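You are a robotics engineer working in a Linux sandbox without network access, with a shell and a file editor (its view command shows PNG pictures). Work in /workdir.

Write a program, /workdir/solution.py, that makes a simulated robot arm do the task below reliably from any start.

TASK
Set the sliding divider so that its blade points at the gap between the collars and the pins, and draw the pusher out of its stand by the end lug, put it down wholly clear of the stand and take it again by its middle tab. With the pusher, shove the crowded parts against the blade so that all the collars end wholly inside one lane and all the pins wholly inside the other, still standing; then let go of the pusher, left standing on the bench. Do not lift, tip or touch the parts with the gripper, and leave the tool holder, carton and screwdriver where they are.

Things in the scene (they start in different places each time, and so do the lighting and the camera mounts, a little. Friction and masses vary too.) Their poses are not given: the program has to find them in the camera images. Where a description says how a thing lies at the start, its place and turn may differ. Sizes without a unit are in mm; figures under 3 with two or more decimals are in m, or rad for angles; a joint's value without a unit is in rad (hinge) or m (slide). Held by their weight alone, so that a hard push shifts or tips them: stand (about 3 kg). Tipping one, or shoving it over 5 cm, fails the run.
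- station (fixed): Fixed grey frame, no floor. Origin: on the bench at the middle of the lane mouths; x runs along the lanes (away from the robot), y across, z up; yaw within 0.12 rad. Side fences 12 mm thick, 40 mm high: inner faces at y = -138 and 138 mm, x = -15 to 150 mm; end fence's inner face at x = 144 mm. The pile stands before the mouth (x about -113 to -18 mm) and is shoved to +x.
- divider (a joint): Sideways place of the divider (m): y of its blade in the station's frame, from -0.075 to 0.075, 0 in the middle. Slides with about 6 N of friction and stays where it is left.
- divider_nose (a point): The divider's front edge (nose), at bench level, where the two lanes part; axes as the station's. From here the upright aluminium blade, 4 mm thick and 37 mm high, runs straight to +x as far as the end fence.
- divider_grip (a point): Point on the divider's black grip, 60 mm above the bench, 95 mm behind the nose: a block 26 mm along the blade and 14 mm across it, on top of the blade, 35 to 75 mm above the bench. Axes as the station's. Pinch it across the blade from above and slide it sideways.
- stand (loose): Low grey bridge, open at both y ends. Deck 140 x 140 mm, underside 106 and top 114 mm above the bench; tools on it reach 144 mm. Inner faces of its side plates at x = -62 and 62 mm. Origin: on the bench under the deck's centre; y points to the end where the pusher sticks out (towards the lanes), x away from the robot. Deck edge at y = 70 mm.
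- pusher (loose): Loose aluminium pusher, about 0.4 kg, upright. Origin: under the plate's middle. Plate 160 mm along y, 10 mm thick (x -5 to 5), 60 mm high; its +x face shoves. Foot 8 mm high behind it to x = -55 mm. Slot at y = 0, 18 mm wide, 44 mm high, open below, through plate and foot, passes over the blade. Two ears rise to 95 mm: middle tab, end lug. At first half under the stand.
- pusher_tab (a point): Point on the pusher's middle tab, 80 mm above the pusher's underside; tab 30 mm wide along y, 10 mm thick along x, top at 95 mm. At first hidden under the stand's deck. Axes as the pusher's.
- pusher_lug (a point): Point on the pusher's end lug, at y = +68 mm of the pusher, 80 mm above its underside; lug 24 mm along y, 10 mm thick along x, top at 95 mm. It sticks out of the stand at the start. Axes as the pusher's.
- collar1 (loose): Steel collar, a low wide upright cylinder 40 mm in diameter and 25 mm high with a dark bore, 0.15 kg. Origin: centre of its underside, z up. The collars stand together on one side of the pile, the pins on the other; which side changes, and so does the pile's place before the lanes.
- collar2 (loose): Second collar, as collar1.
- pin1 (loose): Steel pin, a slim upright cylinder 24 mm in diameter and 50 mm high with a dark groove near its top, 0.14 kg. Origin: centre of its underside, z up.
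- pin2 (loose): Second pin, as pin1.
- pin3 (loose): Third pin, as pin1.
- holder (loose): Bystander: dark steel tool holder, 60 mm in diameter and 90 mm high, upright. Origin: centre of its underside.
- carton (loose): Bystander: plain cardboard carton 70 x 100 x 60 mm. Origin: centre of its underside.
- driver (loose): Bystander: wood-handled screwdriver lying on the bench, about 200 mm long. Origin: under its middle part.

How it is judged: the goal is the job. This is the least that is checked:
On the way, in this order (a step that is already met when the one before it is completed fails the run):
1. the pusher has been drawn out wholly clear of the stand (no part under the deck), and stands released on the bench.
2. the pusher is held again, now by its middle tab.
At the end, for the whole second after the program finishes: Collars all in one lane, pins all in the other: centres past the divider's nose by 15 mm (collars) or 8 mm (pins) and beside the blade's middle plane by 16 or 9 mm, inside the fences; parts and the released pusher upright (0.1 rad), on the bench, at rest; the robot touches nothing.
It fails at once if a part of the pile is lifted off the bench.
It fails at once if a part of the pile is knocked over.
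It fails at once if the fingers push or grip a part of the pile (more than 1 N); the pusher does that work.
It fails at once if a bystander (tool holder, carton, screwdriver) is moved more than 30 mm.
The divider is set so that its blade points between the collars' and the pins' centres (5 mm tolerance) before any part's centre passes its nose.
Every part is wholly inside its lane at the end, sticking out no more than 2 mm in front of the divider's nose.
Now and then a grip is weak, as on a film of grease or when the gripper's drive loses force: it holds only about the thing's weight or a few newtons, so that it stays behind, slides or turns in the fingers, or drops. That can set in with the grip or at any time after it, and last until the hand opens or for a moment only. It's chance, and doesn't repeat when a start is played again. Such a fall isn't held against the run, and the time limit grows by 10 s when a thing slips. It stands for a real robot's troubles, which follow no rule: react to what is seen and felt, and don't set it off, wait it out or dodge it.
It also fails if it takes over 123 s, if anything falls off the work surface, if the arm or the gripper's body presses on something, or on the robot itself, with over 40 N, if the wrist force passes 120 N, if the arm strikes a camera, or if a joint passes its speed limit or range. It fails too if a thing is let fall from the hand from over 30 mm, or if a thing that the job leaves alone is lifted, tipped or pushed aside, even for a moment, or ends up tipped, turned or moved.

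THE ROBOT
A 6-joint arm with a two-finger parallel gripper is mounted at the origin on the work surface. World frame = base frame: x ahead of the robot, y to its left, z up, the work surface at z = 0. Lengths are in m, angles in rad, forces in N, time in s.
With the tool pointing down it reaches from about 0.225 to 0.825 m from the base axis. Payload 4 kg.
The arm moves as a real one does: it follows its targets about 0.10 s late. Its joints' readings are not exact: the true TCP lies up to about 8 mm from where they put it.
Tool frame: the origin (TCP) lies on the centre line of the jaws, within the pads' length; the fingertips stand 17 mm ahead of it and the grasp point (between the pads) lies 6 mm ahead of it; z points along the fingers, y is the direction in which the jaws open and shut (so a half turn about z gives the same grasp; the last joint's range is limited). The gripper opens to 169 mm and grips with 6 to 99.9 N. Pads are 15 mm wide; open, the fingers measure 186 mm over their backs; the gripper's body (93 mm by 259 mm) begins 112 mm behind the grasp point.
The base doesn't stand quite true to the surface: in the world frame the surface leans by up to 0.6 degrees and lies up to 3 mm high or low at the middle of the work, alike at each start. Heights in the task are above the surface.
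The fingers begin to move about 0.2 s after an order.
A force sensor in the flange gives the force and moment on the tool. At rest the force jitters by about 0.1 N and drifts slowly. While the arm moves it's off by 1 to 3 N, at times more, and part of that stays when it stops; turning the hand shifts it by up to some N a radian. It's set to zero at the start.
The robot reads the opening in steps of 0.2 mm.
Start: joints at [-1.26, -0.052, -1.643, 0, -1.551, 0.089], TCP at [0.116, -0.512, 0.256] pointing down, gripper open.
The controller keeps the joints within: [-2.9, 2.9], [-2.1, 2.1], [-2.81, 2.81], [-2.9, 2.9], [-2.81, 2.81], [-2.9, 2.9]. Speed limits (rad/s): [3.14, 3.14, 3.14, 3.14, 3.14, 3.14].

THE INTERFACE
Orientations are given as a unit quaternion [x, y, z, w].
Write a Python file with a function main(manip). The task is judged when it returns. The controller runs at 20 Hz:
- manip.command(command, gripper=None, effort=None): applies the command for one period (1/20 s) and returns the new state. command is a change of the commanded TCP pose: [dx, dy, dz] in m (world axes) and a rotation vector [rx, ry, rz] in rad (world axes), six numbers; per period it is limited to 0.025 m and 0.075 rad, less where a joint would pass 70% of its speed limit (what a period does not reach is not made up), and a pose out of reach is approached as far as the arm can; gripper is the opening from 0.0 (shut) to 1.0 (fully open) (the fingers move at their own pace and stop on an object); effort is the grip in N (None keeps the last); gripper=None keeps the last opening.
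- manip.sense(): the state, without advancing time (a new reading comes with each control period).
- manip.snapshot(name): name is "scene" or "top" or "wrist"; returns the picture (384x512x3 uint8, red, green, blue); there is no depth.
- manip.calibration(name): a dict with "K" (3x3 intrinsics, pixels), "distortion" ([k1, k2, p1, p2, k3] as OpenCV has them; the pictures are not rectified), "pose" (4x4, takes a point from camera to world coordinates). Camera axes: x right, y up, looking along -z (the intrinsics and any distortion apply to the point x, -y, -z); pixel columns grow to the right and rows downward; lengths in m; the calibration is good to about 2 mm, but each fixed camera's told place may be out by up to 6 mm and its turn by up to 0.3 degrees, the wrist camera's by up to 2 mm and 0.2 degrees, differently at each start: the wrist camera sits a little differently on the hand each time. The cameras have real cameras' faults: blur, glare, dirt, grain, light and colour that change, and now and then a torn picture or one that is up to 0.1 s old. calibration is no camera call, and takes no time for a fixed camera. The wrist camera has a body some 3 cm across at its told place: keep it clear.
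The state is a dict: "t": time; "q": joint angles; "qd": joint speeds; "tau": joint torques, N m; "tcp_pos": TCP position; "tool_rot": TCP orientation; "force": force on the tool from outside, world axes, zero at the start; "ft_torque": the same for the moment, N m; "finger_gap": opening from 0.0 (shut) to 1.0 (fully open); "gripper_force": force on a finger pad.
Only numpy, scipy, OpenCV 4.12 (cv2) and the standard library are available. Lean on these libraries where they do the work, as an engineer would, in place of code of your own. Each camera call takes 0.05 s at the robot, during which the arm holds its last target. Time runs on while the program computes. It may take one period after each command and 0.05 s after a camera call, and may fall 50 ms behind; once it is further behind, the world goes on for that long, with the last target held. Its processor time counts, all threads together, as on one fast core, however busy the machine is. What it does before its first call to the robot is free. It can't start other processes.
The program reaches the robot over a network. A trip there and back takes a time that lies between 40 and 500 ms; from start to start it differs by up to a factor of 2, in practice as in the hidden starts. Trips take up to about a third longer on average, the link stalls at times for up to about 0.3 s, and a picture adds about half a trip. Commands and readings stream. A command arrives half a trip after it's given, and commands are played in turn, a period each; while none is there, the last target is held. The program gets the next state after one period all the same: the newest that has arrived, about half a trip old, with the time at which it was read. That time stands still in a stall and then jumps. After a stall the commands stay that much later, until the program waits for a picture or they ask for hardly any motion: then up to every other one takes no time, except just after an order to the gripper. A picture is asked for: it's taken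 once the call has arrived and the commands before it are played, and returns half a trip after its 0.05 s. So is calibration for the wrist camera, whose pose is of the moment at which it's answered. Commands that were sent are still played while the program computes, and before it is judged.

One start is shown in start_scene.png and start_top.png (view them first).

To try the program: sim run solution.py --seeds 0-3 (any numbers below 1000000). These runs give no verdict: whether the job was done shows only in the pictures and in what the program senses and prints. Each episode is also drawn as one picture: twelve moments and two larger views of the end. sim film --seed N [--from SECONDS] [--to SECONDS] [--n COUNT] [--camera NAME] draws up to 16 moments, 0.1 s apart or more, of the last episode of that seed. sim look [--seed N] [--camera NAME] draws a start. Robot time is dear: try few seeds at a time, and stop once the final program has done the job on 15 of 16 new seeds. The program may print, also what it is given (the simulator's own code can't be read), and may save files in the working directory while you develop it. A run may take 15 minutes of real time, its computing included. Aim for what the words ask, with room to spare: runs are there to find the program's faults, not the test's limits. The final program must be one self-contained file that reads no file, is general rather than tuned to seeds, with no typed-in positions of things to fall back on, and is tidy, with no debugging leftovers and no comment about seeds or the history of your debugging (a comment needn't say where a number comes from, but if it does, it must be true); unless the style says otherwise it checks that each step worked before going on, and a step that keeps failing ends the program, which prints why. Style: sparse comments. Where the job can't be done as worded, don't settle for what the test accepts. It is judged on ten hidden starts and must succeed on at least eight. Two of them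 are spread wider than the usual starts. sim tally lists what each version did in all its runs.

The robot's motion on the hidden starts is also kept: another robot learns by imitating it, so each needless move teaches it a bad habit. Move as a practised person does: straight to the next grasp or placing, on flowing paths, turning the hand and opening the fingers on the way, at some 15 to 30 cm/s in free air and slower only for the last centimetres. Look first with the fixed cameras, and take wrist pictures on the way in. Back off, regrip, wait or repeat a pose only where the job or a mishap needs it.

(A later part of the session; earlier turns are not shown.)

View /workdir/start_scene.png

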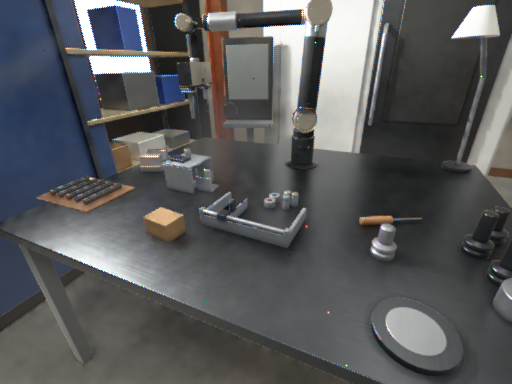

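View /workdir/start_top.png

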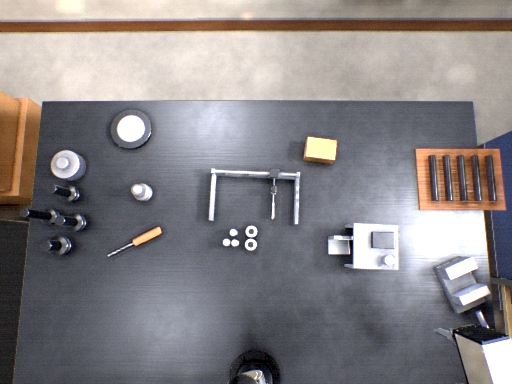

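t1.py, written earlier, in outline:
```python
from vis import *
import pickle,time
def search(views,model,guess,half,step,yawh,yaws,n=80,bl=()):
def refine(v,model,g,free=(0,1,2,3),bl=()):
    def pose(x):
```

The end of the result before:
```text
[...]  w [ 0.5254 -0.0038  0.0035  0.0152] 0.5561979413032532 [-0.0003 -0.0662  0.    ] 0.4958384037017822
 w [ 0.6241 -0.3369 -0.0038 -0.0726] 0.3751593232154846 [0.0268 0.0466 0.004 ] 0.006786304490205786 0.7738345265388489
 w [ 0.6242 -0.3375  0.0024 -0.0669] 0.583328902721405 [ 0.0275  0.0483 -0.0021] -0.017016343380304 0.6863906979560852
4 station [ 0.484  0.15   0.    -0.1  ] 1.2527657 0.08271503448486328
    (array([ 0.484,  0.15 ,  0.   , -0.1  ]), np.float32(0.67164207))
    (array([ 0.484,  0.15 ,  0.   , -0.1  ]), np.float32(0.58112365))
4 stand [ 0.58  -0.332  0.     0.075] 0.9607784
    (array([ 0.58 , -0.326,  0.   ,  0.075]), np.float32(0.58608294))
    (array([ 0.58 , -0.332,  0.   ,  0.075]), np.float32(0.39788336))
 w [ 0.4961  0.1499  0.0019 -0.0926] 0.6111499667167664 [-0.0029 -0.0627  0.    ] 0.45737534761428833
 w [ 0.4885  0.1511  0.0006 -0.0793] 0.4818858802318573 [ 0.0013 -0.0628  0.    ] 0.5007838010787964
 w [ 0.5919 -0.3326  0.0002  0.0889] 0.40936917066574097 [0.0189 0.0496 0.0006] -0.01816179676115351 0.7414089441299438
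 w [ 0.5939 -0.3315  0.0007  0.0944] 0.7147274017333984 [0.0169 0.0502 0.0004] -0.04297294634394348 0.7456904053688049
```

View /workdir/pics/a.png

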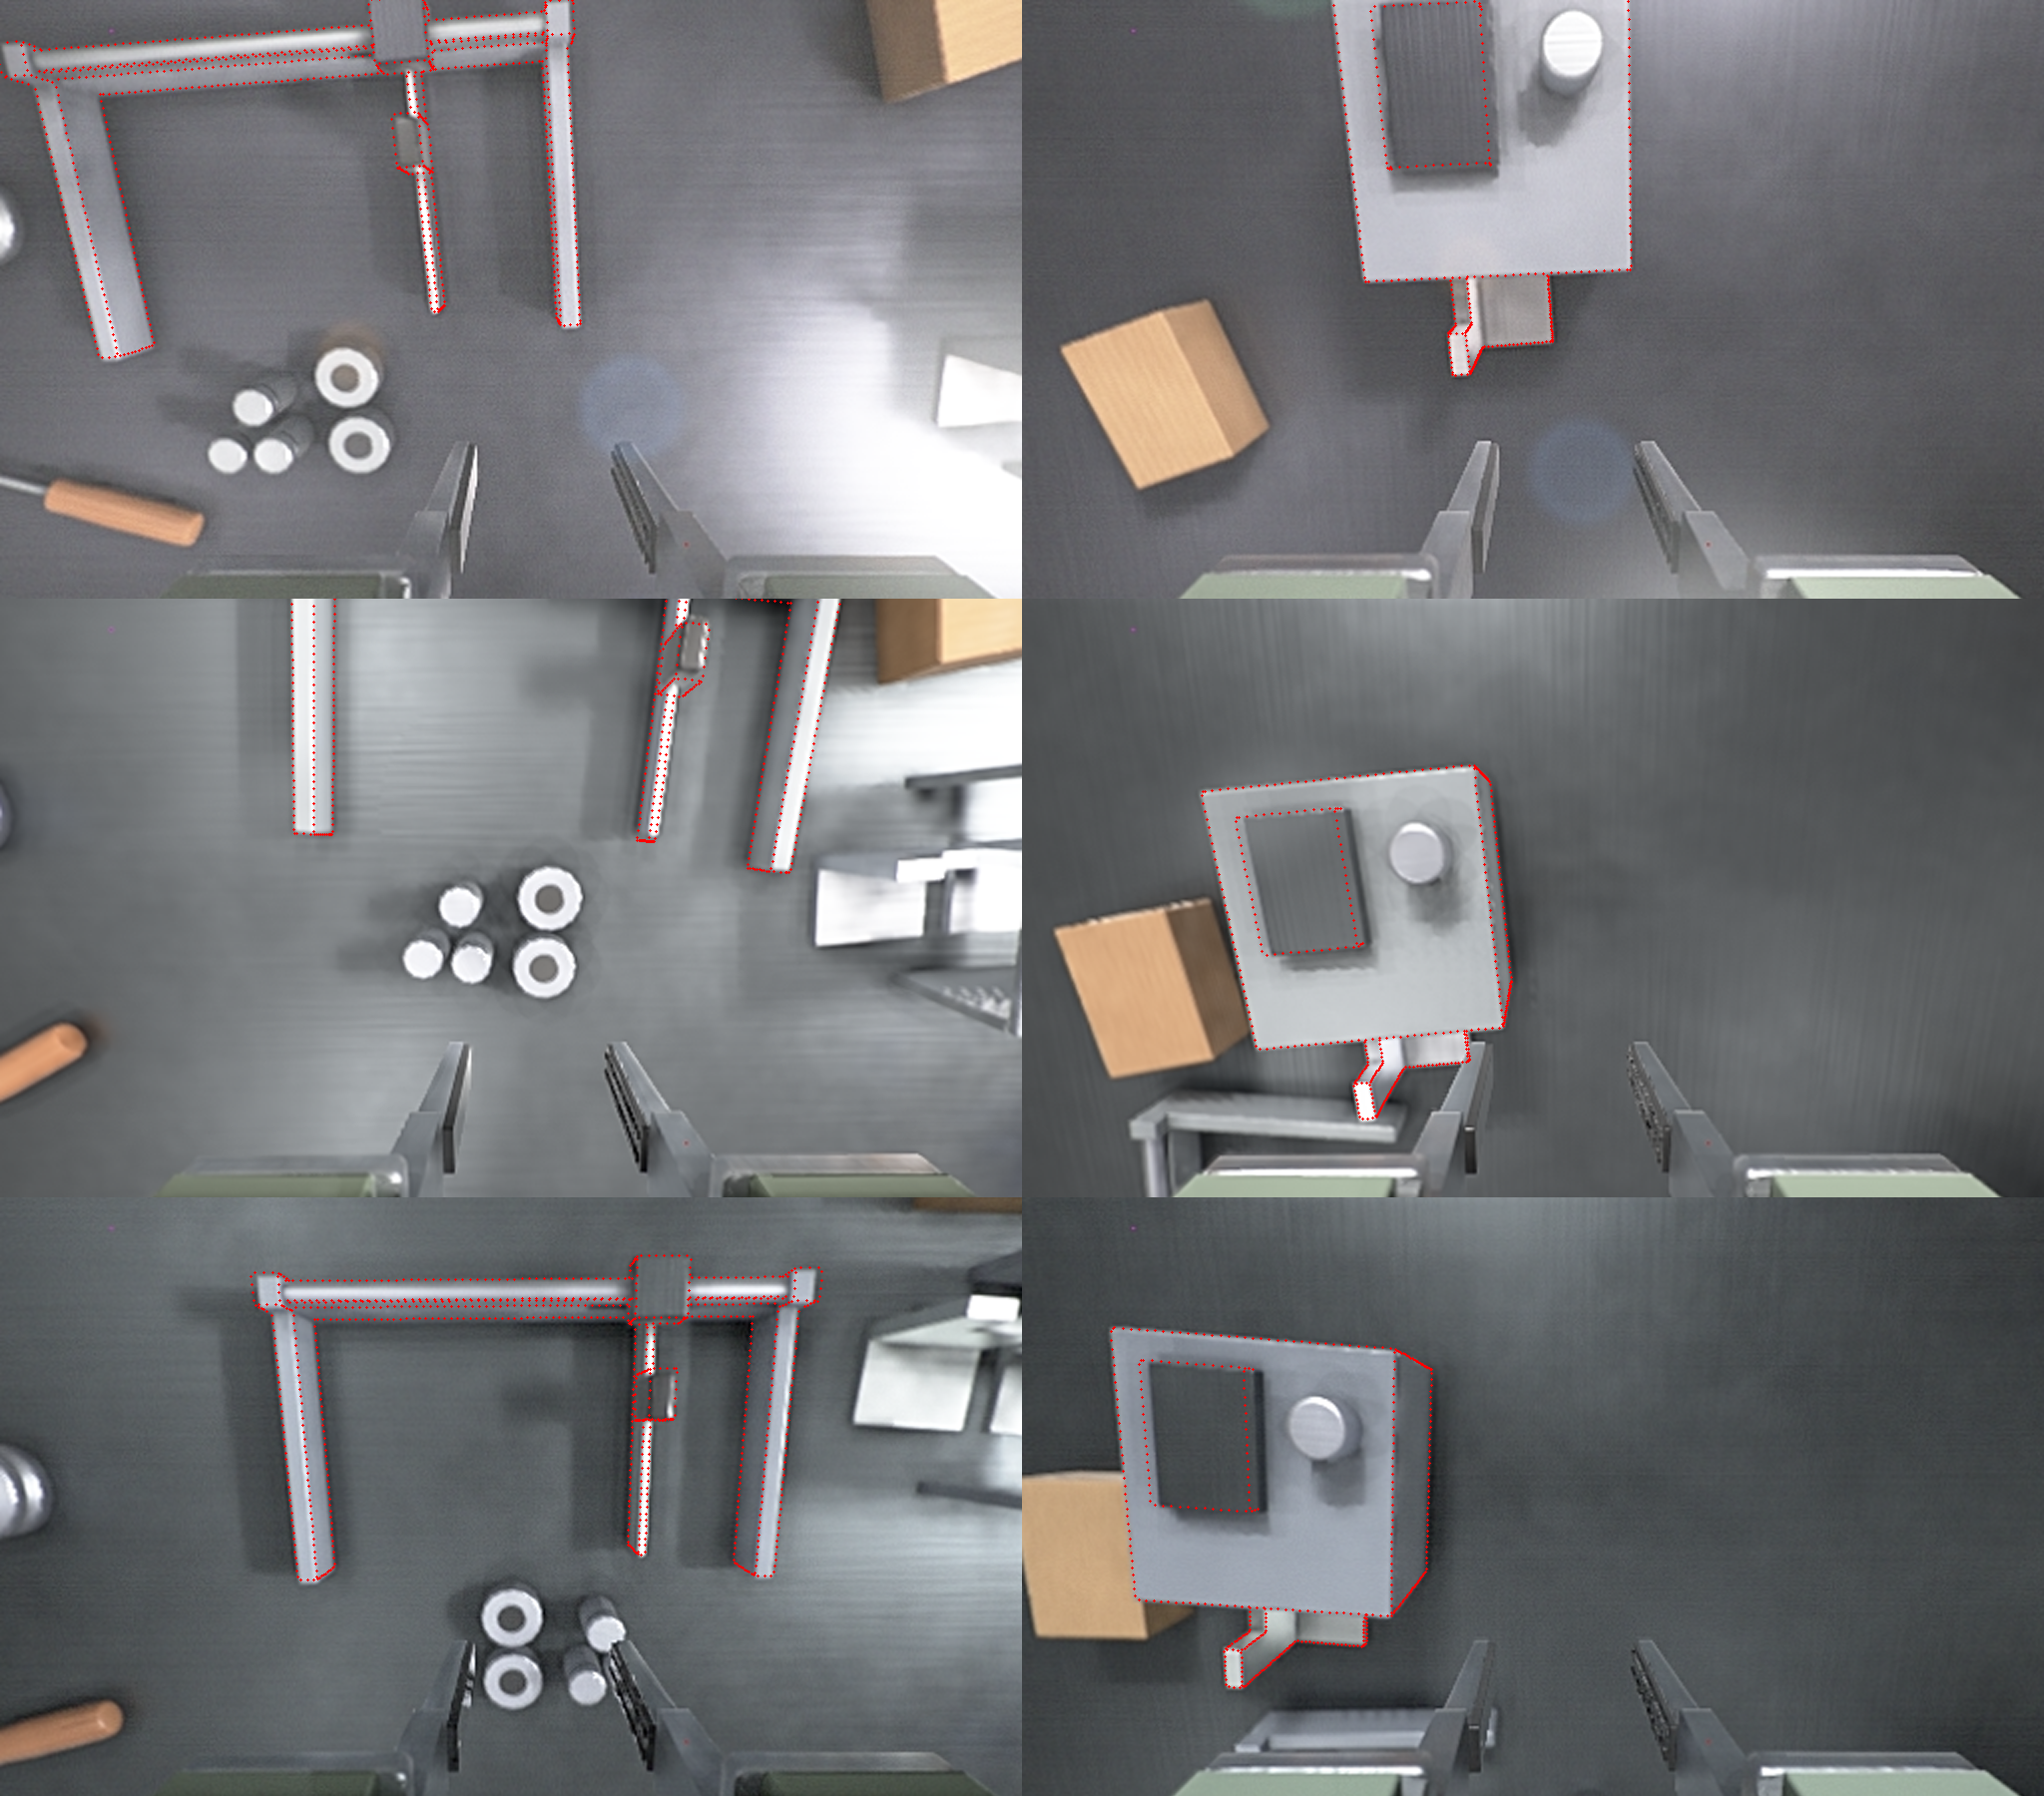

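```bash
cd /workdir; cat > t2.py <<'E'
from t1 import *
out=[]
for k in range(5):
    S=pickle.load(open(f'data/p{k}.pkl','rb'))['shots']
    V=[View(im,c,c['pose']) for n,im,c,_,_ in S]
    st,s=search(V[:2],STATION,np.array([.55,0,0,0]),(.18,.2),.006,.15,.05)
    row=[]
    for i in (7,10):
        a,_=search([V[i]],STATION,st+[0,0,.003,0],(.026,.02),.001,.05,.0125,300);a,s=refine(V[i],STATION,a)
        d,_=search([V[i]],DIVIDER,a,(0,.08),.001,0,1,300);d,s2=refine(V[i],DIVIDER,d,(0,1));print(k,a,s,to_local(a,d[:3]),s2)
        row.append(draw(V[i],[(STATION,a),(DIVIDER,d)],2)[:600])
    out.append(np.hstack(row))
cv2.imwrite('pics/a.png',np.vstack([out[0],out[2],out[4]]))
E
python3 t2.py; (for s in $(seq 23 100); do sim look --seed $s --camera top >/dev/null; done)
```

View /workdir/pics/a.png

```text
0 [ 0.5237  0.1333  0.0022 -0.1035] 0.6765280365943909 [-0.0012 -0.0726  0.    ] 0.48429691791534424
0 [ 0.5176  0.1353  0.0023 -0.1016] 0.5138221383094788 [ 0.0022 -0.0728  0.    ] 0.5255746245384216
1 [0.5518 0.1189 0.0045 0.0738] 0.6347874999046326 [-0.0016 -0.0609  0.    ] 0.48629653453826904
1 [0.5484 0.1203 0.0051 0.0841] 0.4833378493785858 [ 0.0013 -0.061   0.    ] 0.44247326254844666
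2 [ 0.6048 -0.0105  0.0036 -0.0755] 0.2737269401550293 [-0.003  -0.0643  0.    ] 0.39932113885879517
2 [ 0.5869 -0.0081  0.0028 -0.0674] 0.33132943511009216 [-0.0002 -0.0645  0.    ] 0.245807483792305
3 [ 0.5271 -0.0047  0.0049  0.0128] 0.603739857673645 [-0.0013 -0.0664  0.    ] 0.4613054692745209
3 [ 0.5253 -0.0038  0.0037  0.0154] 0.5563516020774841 [-0.0003 -0.0662  0.    ] 0.49614688754081726
4 [ 0.4968  0.1488  0.0025 -0.0843] 0.6155093908309937 [-0.0042 -0.0627  0.    ] 0.45763924717903137
4 [ 0.4946  0.1506  0.0018 -0.0827] 0.4961835443973541 [-0.0045 -0.0629  0.    ] 0.4987435042858124
```

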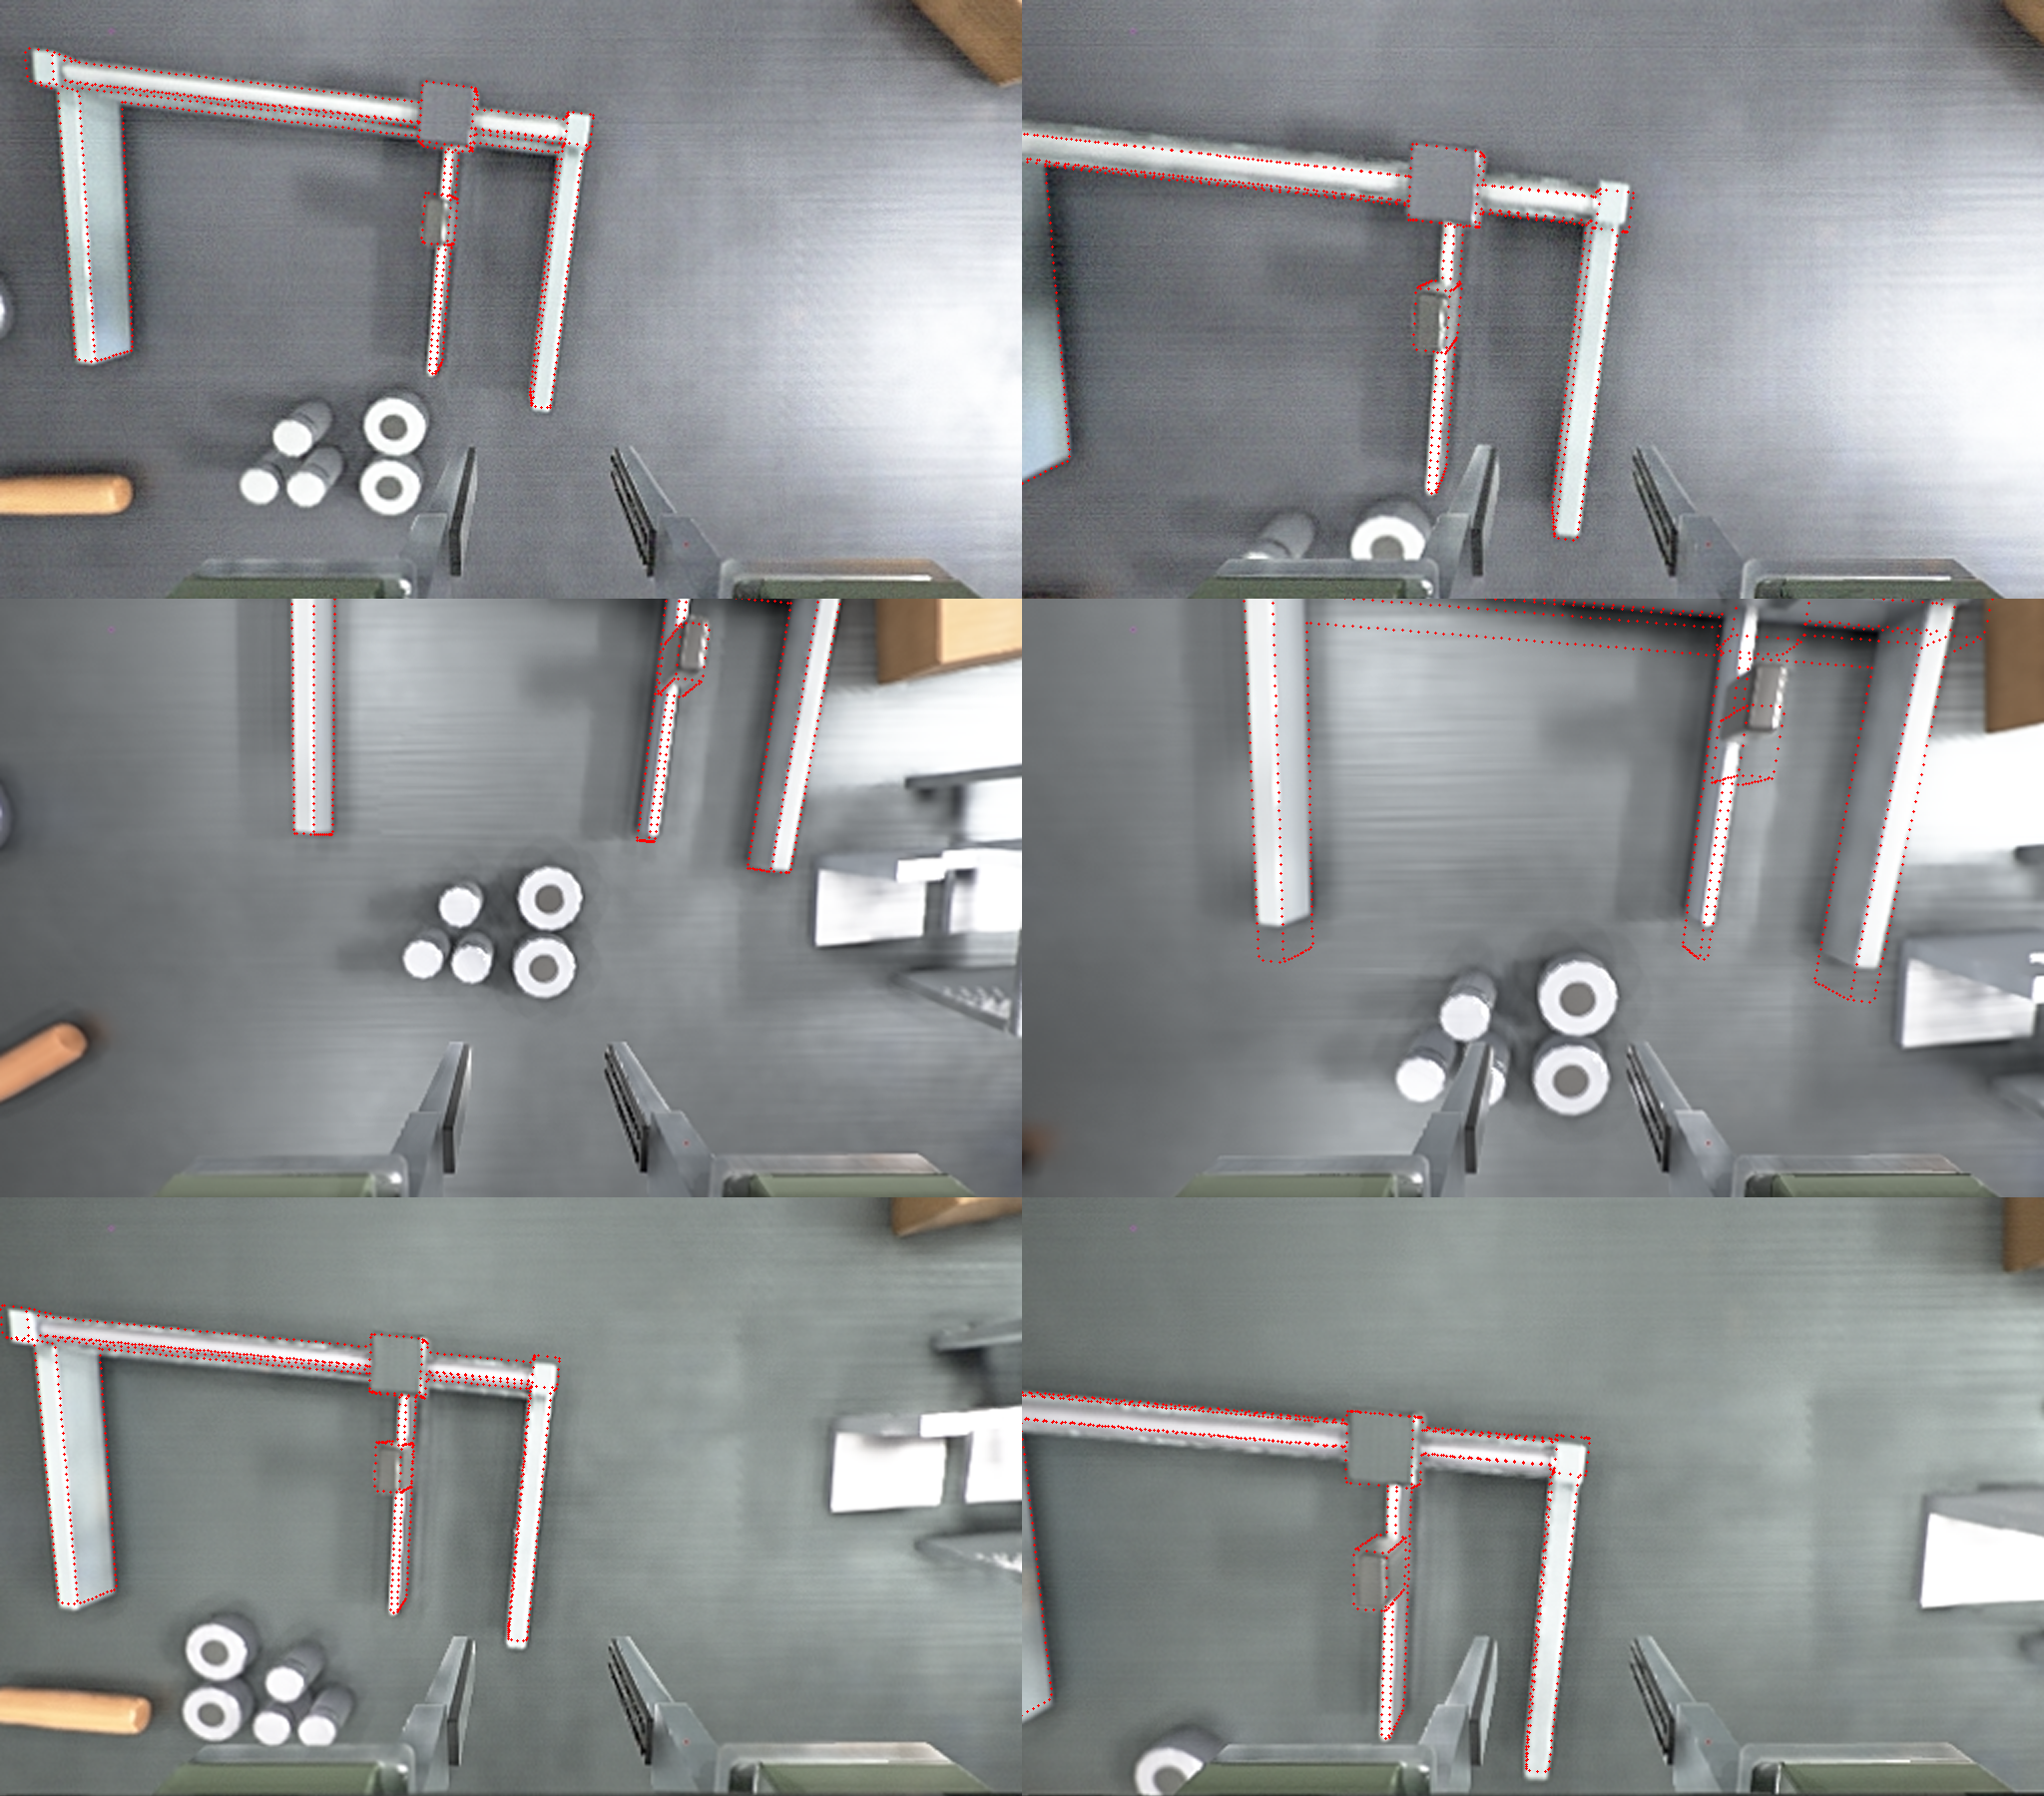

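```bash
cd /workdir; cat > t3.py <<'E'
from t1 import *
c=pickle.load(open('data/p3.pkl','rb'))['shots'][0][2]
c['pose'][:3,3]=[.415,.01,1.22]
rows=[];ims={}
for s in range(2,101):
    im=cv2.imread(f'pics/look_{s}.png')[...,::-1].copy()
    v=View(im,c,c['pose'])
    st,a=search([v],STATION,np.array([.55,0,0,0]),(.2,.24),.005,.15,.03)
    sd,b=search([v],STAND,np.array([.52,-.4,0,0]),(.2,.22),.005,.3,.05)
    if a<.3: continue
    st,_=refine(v,STATION,st,(0,1,3)); sd,_=refine(v,STAND,sd,(0,1,3))
    g=np.stack(np.meshgrid(np.arange(-.3,.05,.003),np.arange(-.05,.4,.003),[.015]),-1).reshape(-1,3)
    uv=v.project(to_world(st,g)).astype(np.float32)
    px=cv2.remap(cv2.GaussianBlur(v.picture,(0,0),1).astype(np.float32),uv[None,:,0].copy(),uv[None,:,1].copy(),1)[0]
    o=g[px[:,0]-px[:,2]>35]
    e=o[o[:,1].argmin()][:2] if len(o) else np.zeros(2)
    rel=to_local(st,to_world(sd,[0,.07,0]))
    rows.append((s,*st[[0,1,3]],a,*sd[[0,1,3]],b,rel[0],-rel[1]-.15,*e))
    # rectified in station frame
    G=np.stack(np.meshgrid(np.arange(.3,-.5,-.002),np.arange(.25,-.25,-.002),[.03]),-1)[:,:,0][...,[1,0,2]]
    uv=v.project(to_world(st,G)).astype(np.float32); ims[s]=cv2.putText(cv2.remap(v.picture[...,::-1],uv,None,1),str(s),(5,20),0,.7,(0,0,255),2)
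r=np.array(rows);print(len(r),r.min(0),r.max(0),sep='\n')
ok=r[r[:,8]>.3];print(len(ok),ok.min(0),ok.max(0),sep='\n')
a=ok[ok[:,10].argsort()][:20];print(a[:,[0,3,7,9,10]])
b=r[r[:,12]>0];b=b[b[:,12].argsort()][:20];print(b[:,[0,11,12]])
l=[ims[int(s)] for s in list(a[:10,0])+list(b[:15,0])]
cv2.imwrite('pics/a.png',np.vstack([np.hstack(l[i:i+5]) for i in range(0,25,5)]))
E
python3 t3.py
```

View /workdir/pics/a.png

```text
98
[ 2.      0.4488 -0.0749 -0.1363  0.3874  0.3394 -0.5505 -0.2504  0.2231 -0.2336  0.071  -0.249   0.    ]
[100.       0.6108   0.192    0.1388   0.7299   0.631   -0.3001   0.2111   0.6994   0.1706   0.4922   0.027    0.358 ]
93
[ 2.      0.4488 -0.0749 -0.1363  0.47    0.3394 -0.5505 -0.2504  0.302  -0.2318  0.071  -0.249   0.001 ]
[100.       0.6108   0.192    0.1388   0.7299   0.631   -0.3001   0.2111   0.6994   0.1706   0.4922   0.027    0.358 ]
[[23.     -0.1246 -0.0539 -0.052   0.071 ]
 [10.     -0.1172  0.1358 -0.0258  0.0903]
 [46.      0.0415 -0.0883 -0.17    0.1041]
 [20.      0.0049 -0.1198  0.1067  0.1104]
 [93.     -0.027  -0.1753 -0.1047  0.1105]
 [92.     -0.0328  0.1766  0.0238  0.1124]
 [65.     -0.085   0.11   -0.0203  0.1212]
 [26.      0.0328 -0.1358 -0.0762  0.1244]
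 [55.     -0.0773  0.0911 -0.0562  0.1317]
 [63.      0.0212 -0.0107 -0.0793  0.1423]
 [33.     -0.0778  0.0953 -0.0148  0.1433]
 [25.     -0.0114  0.069  -0.2318  0.1444]
 [67.     -0.0591 -0.0472 -0.1698  0.1484]
 [28.     -0.1188  0.1599  0.1222  0.1526]
 [36.     -0.0383 -0.1232  0.0283  0.1589]
 [30.      0.0498  0.1908  0.0302  0.1648]
 [89.     -0.1363  0.1375 -0.064   0.1649]
 [32.     -0.0107  0.0962 -0.1398  0.177 ]
 [14.      0.0631 -0.1229  0.0498  0.1872]
 [53.      0.1298  0.0988 -0.1974  0.1897]]
[[34.    -0.084  0.001]
 [85.    -0.189  0.046]
 [24.    -0.21   0.082]
 [95.    -0.177  0.091]
 [ 7.    -0.132  0.097]
 [47.    -0.072  0.097]
 [79.    -0.072  0.1  ]
 [70.    -0.075  0.103]
 [87.    -0.075  0.103]
 [57.    -0.222  0.109]
 [71.    -0.084  0.109]
 [ 4.    -0.102  0.109]
 [90.    -0.093  0.112]
 [62.    -0.117  0.115]
 [58.    -0.165  0.121]
 [ 3.    -0.111  0.121]
 [52.    -0.141  0.121]
 [80.    -0.096  0.124]
 [59.    -0.18   0.124]
 [54.    -0.12   0.124]]
```

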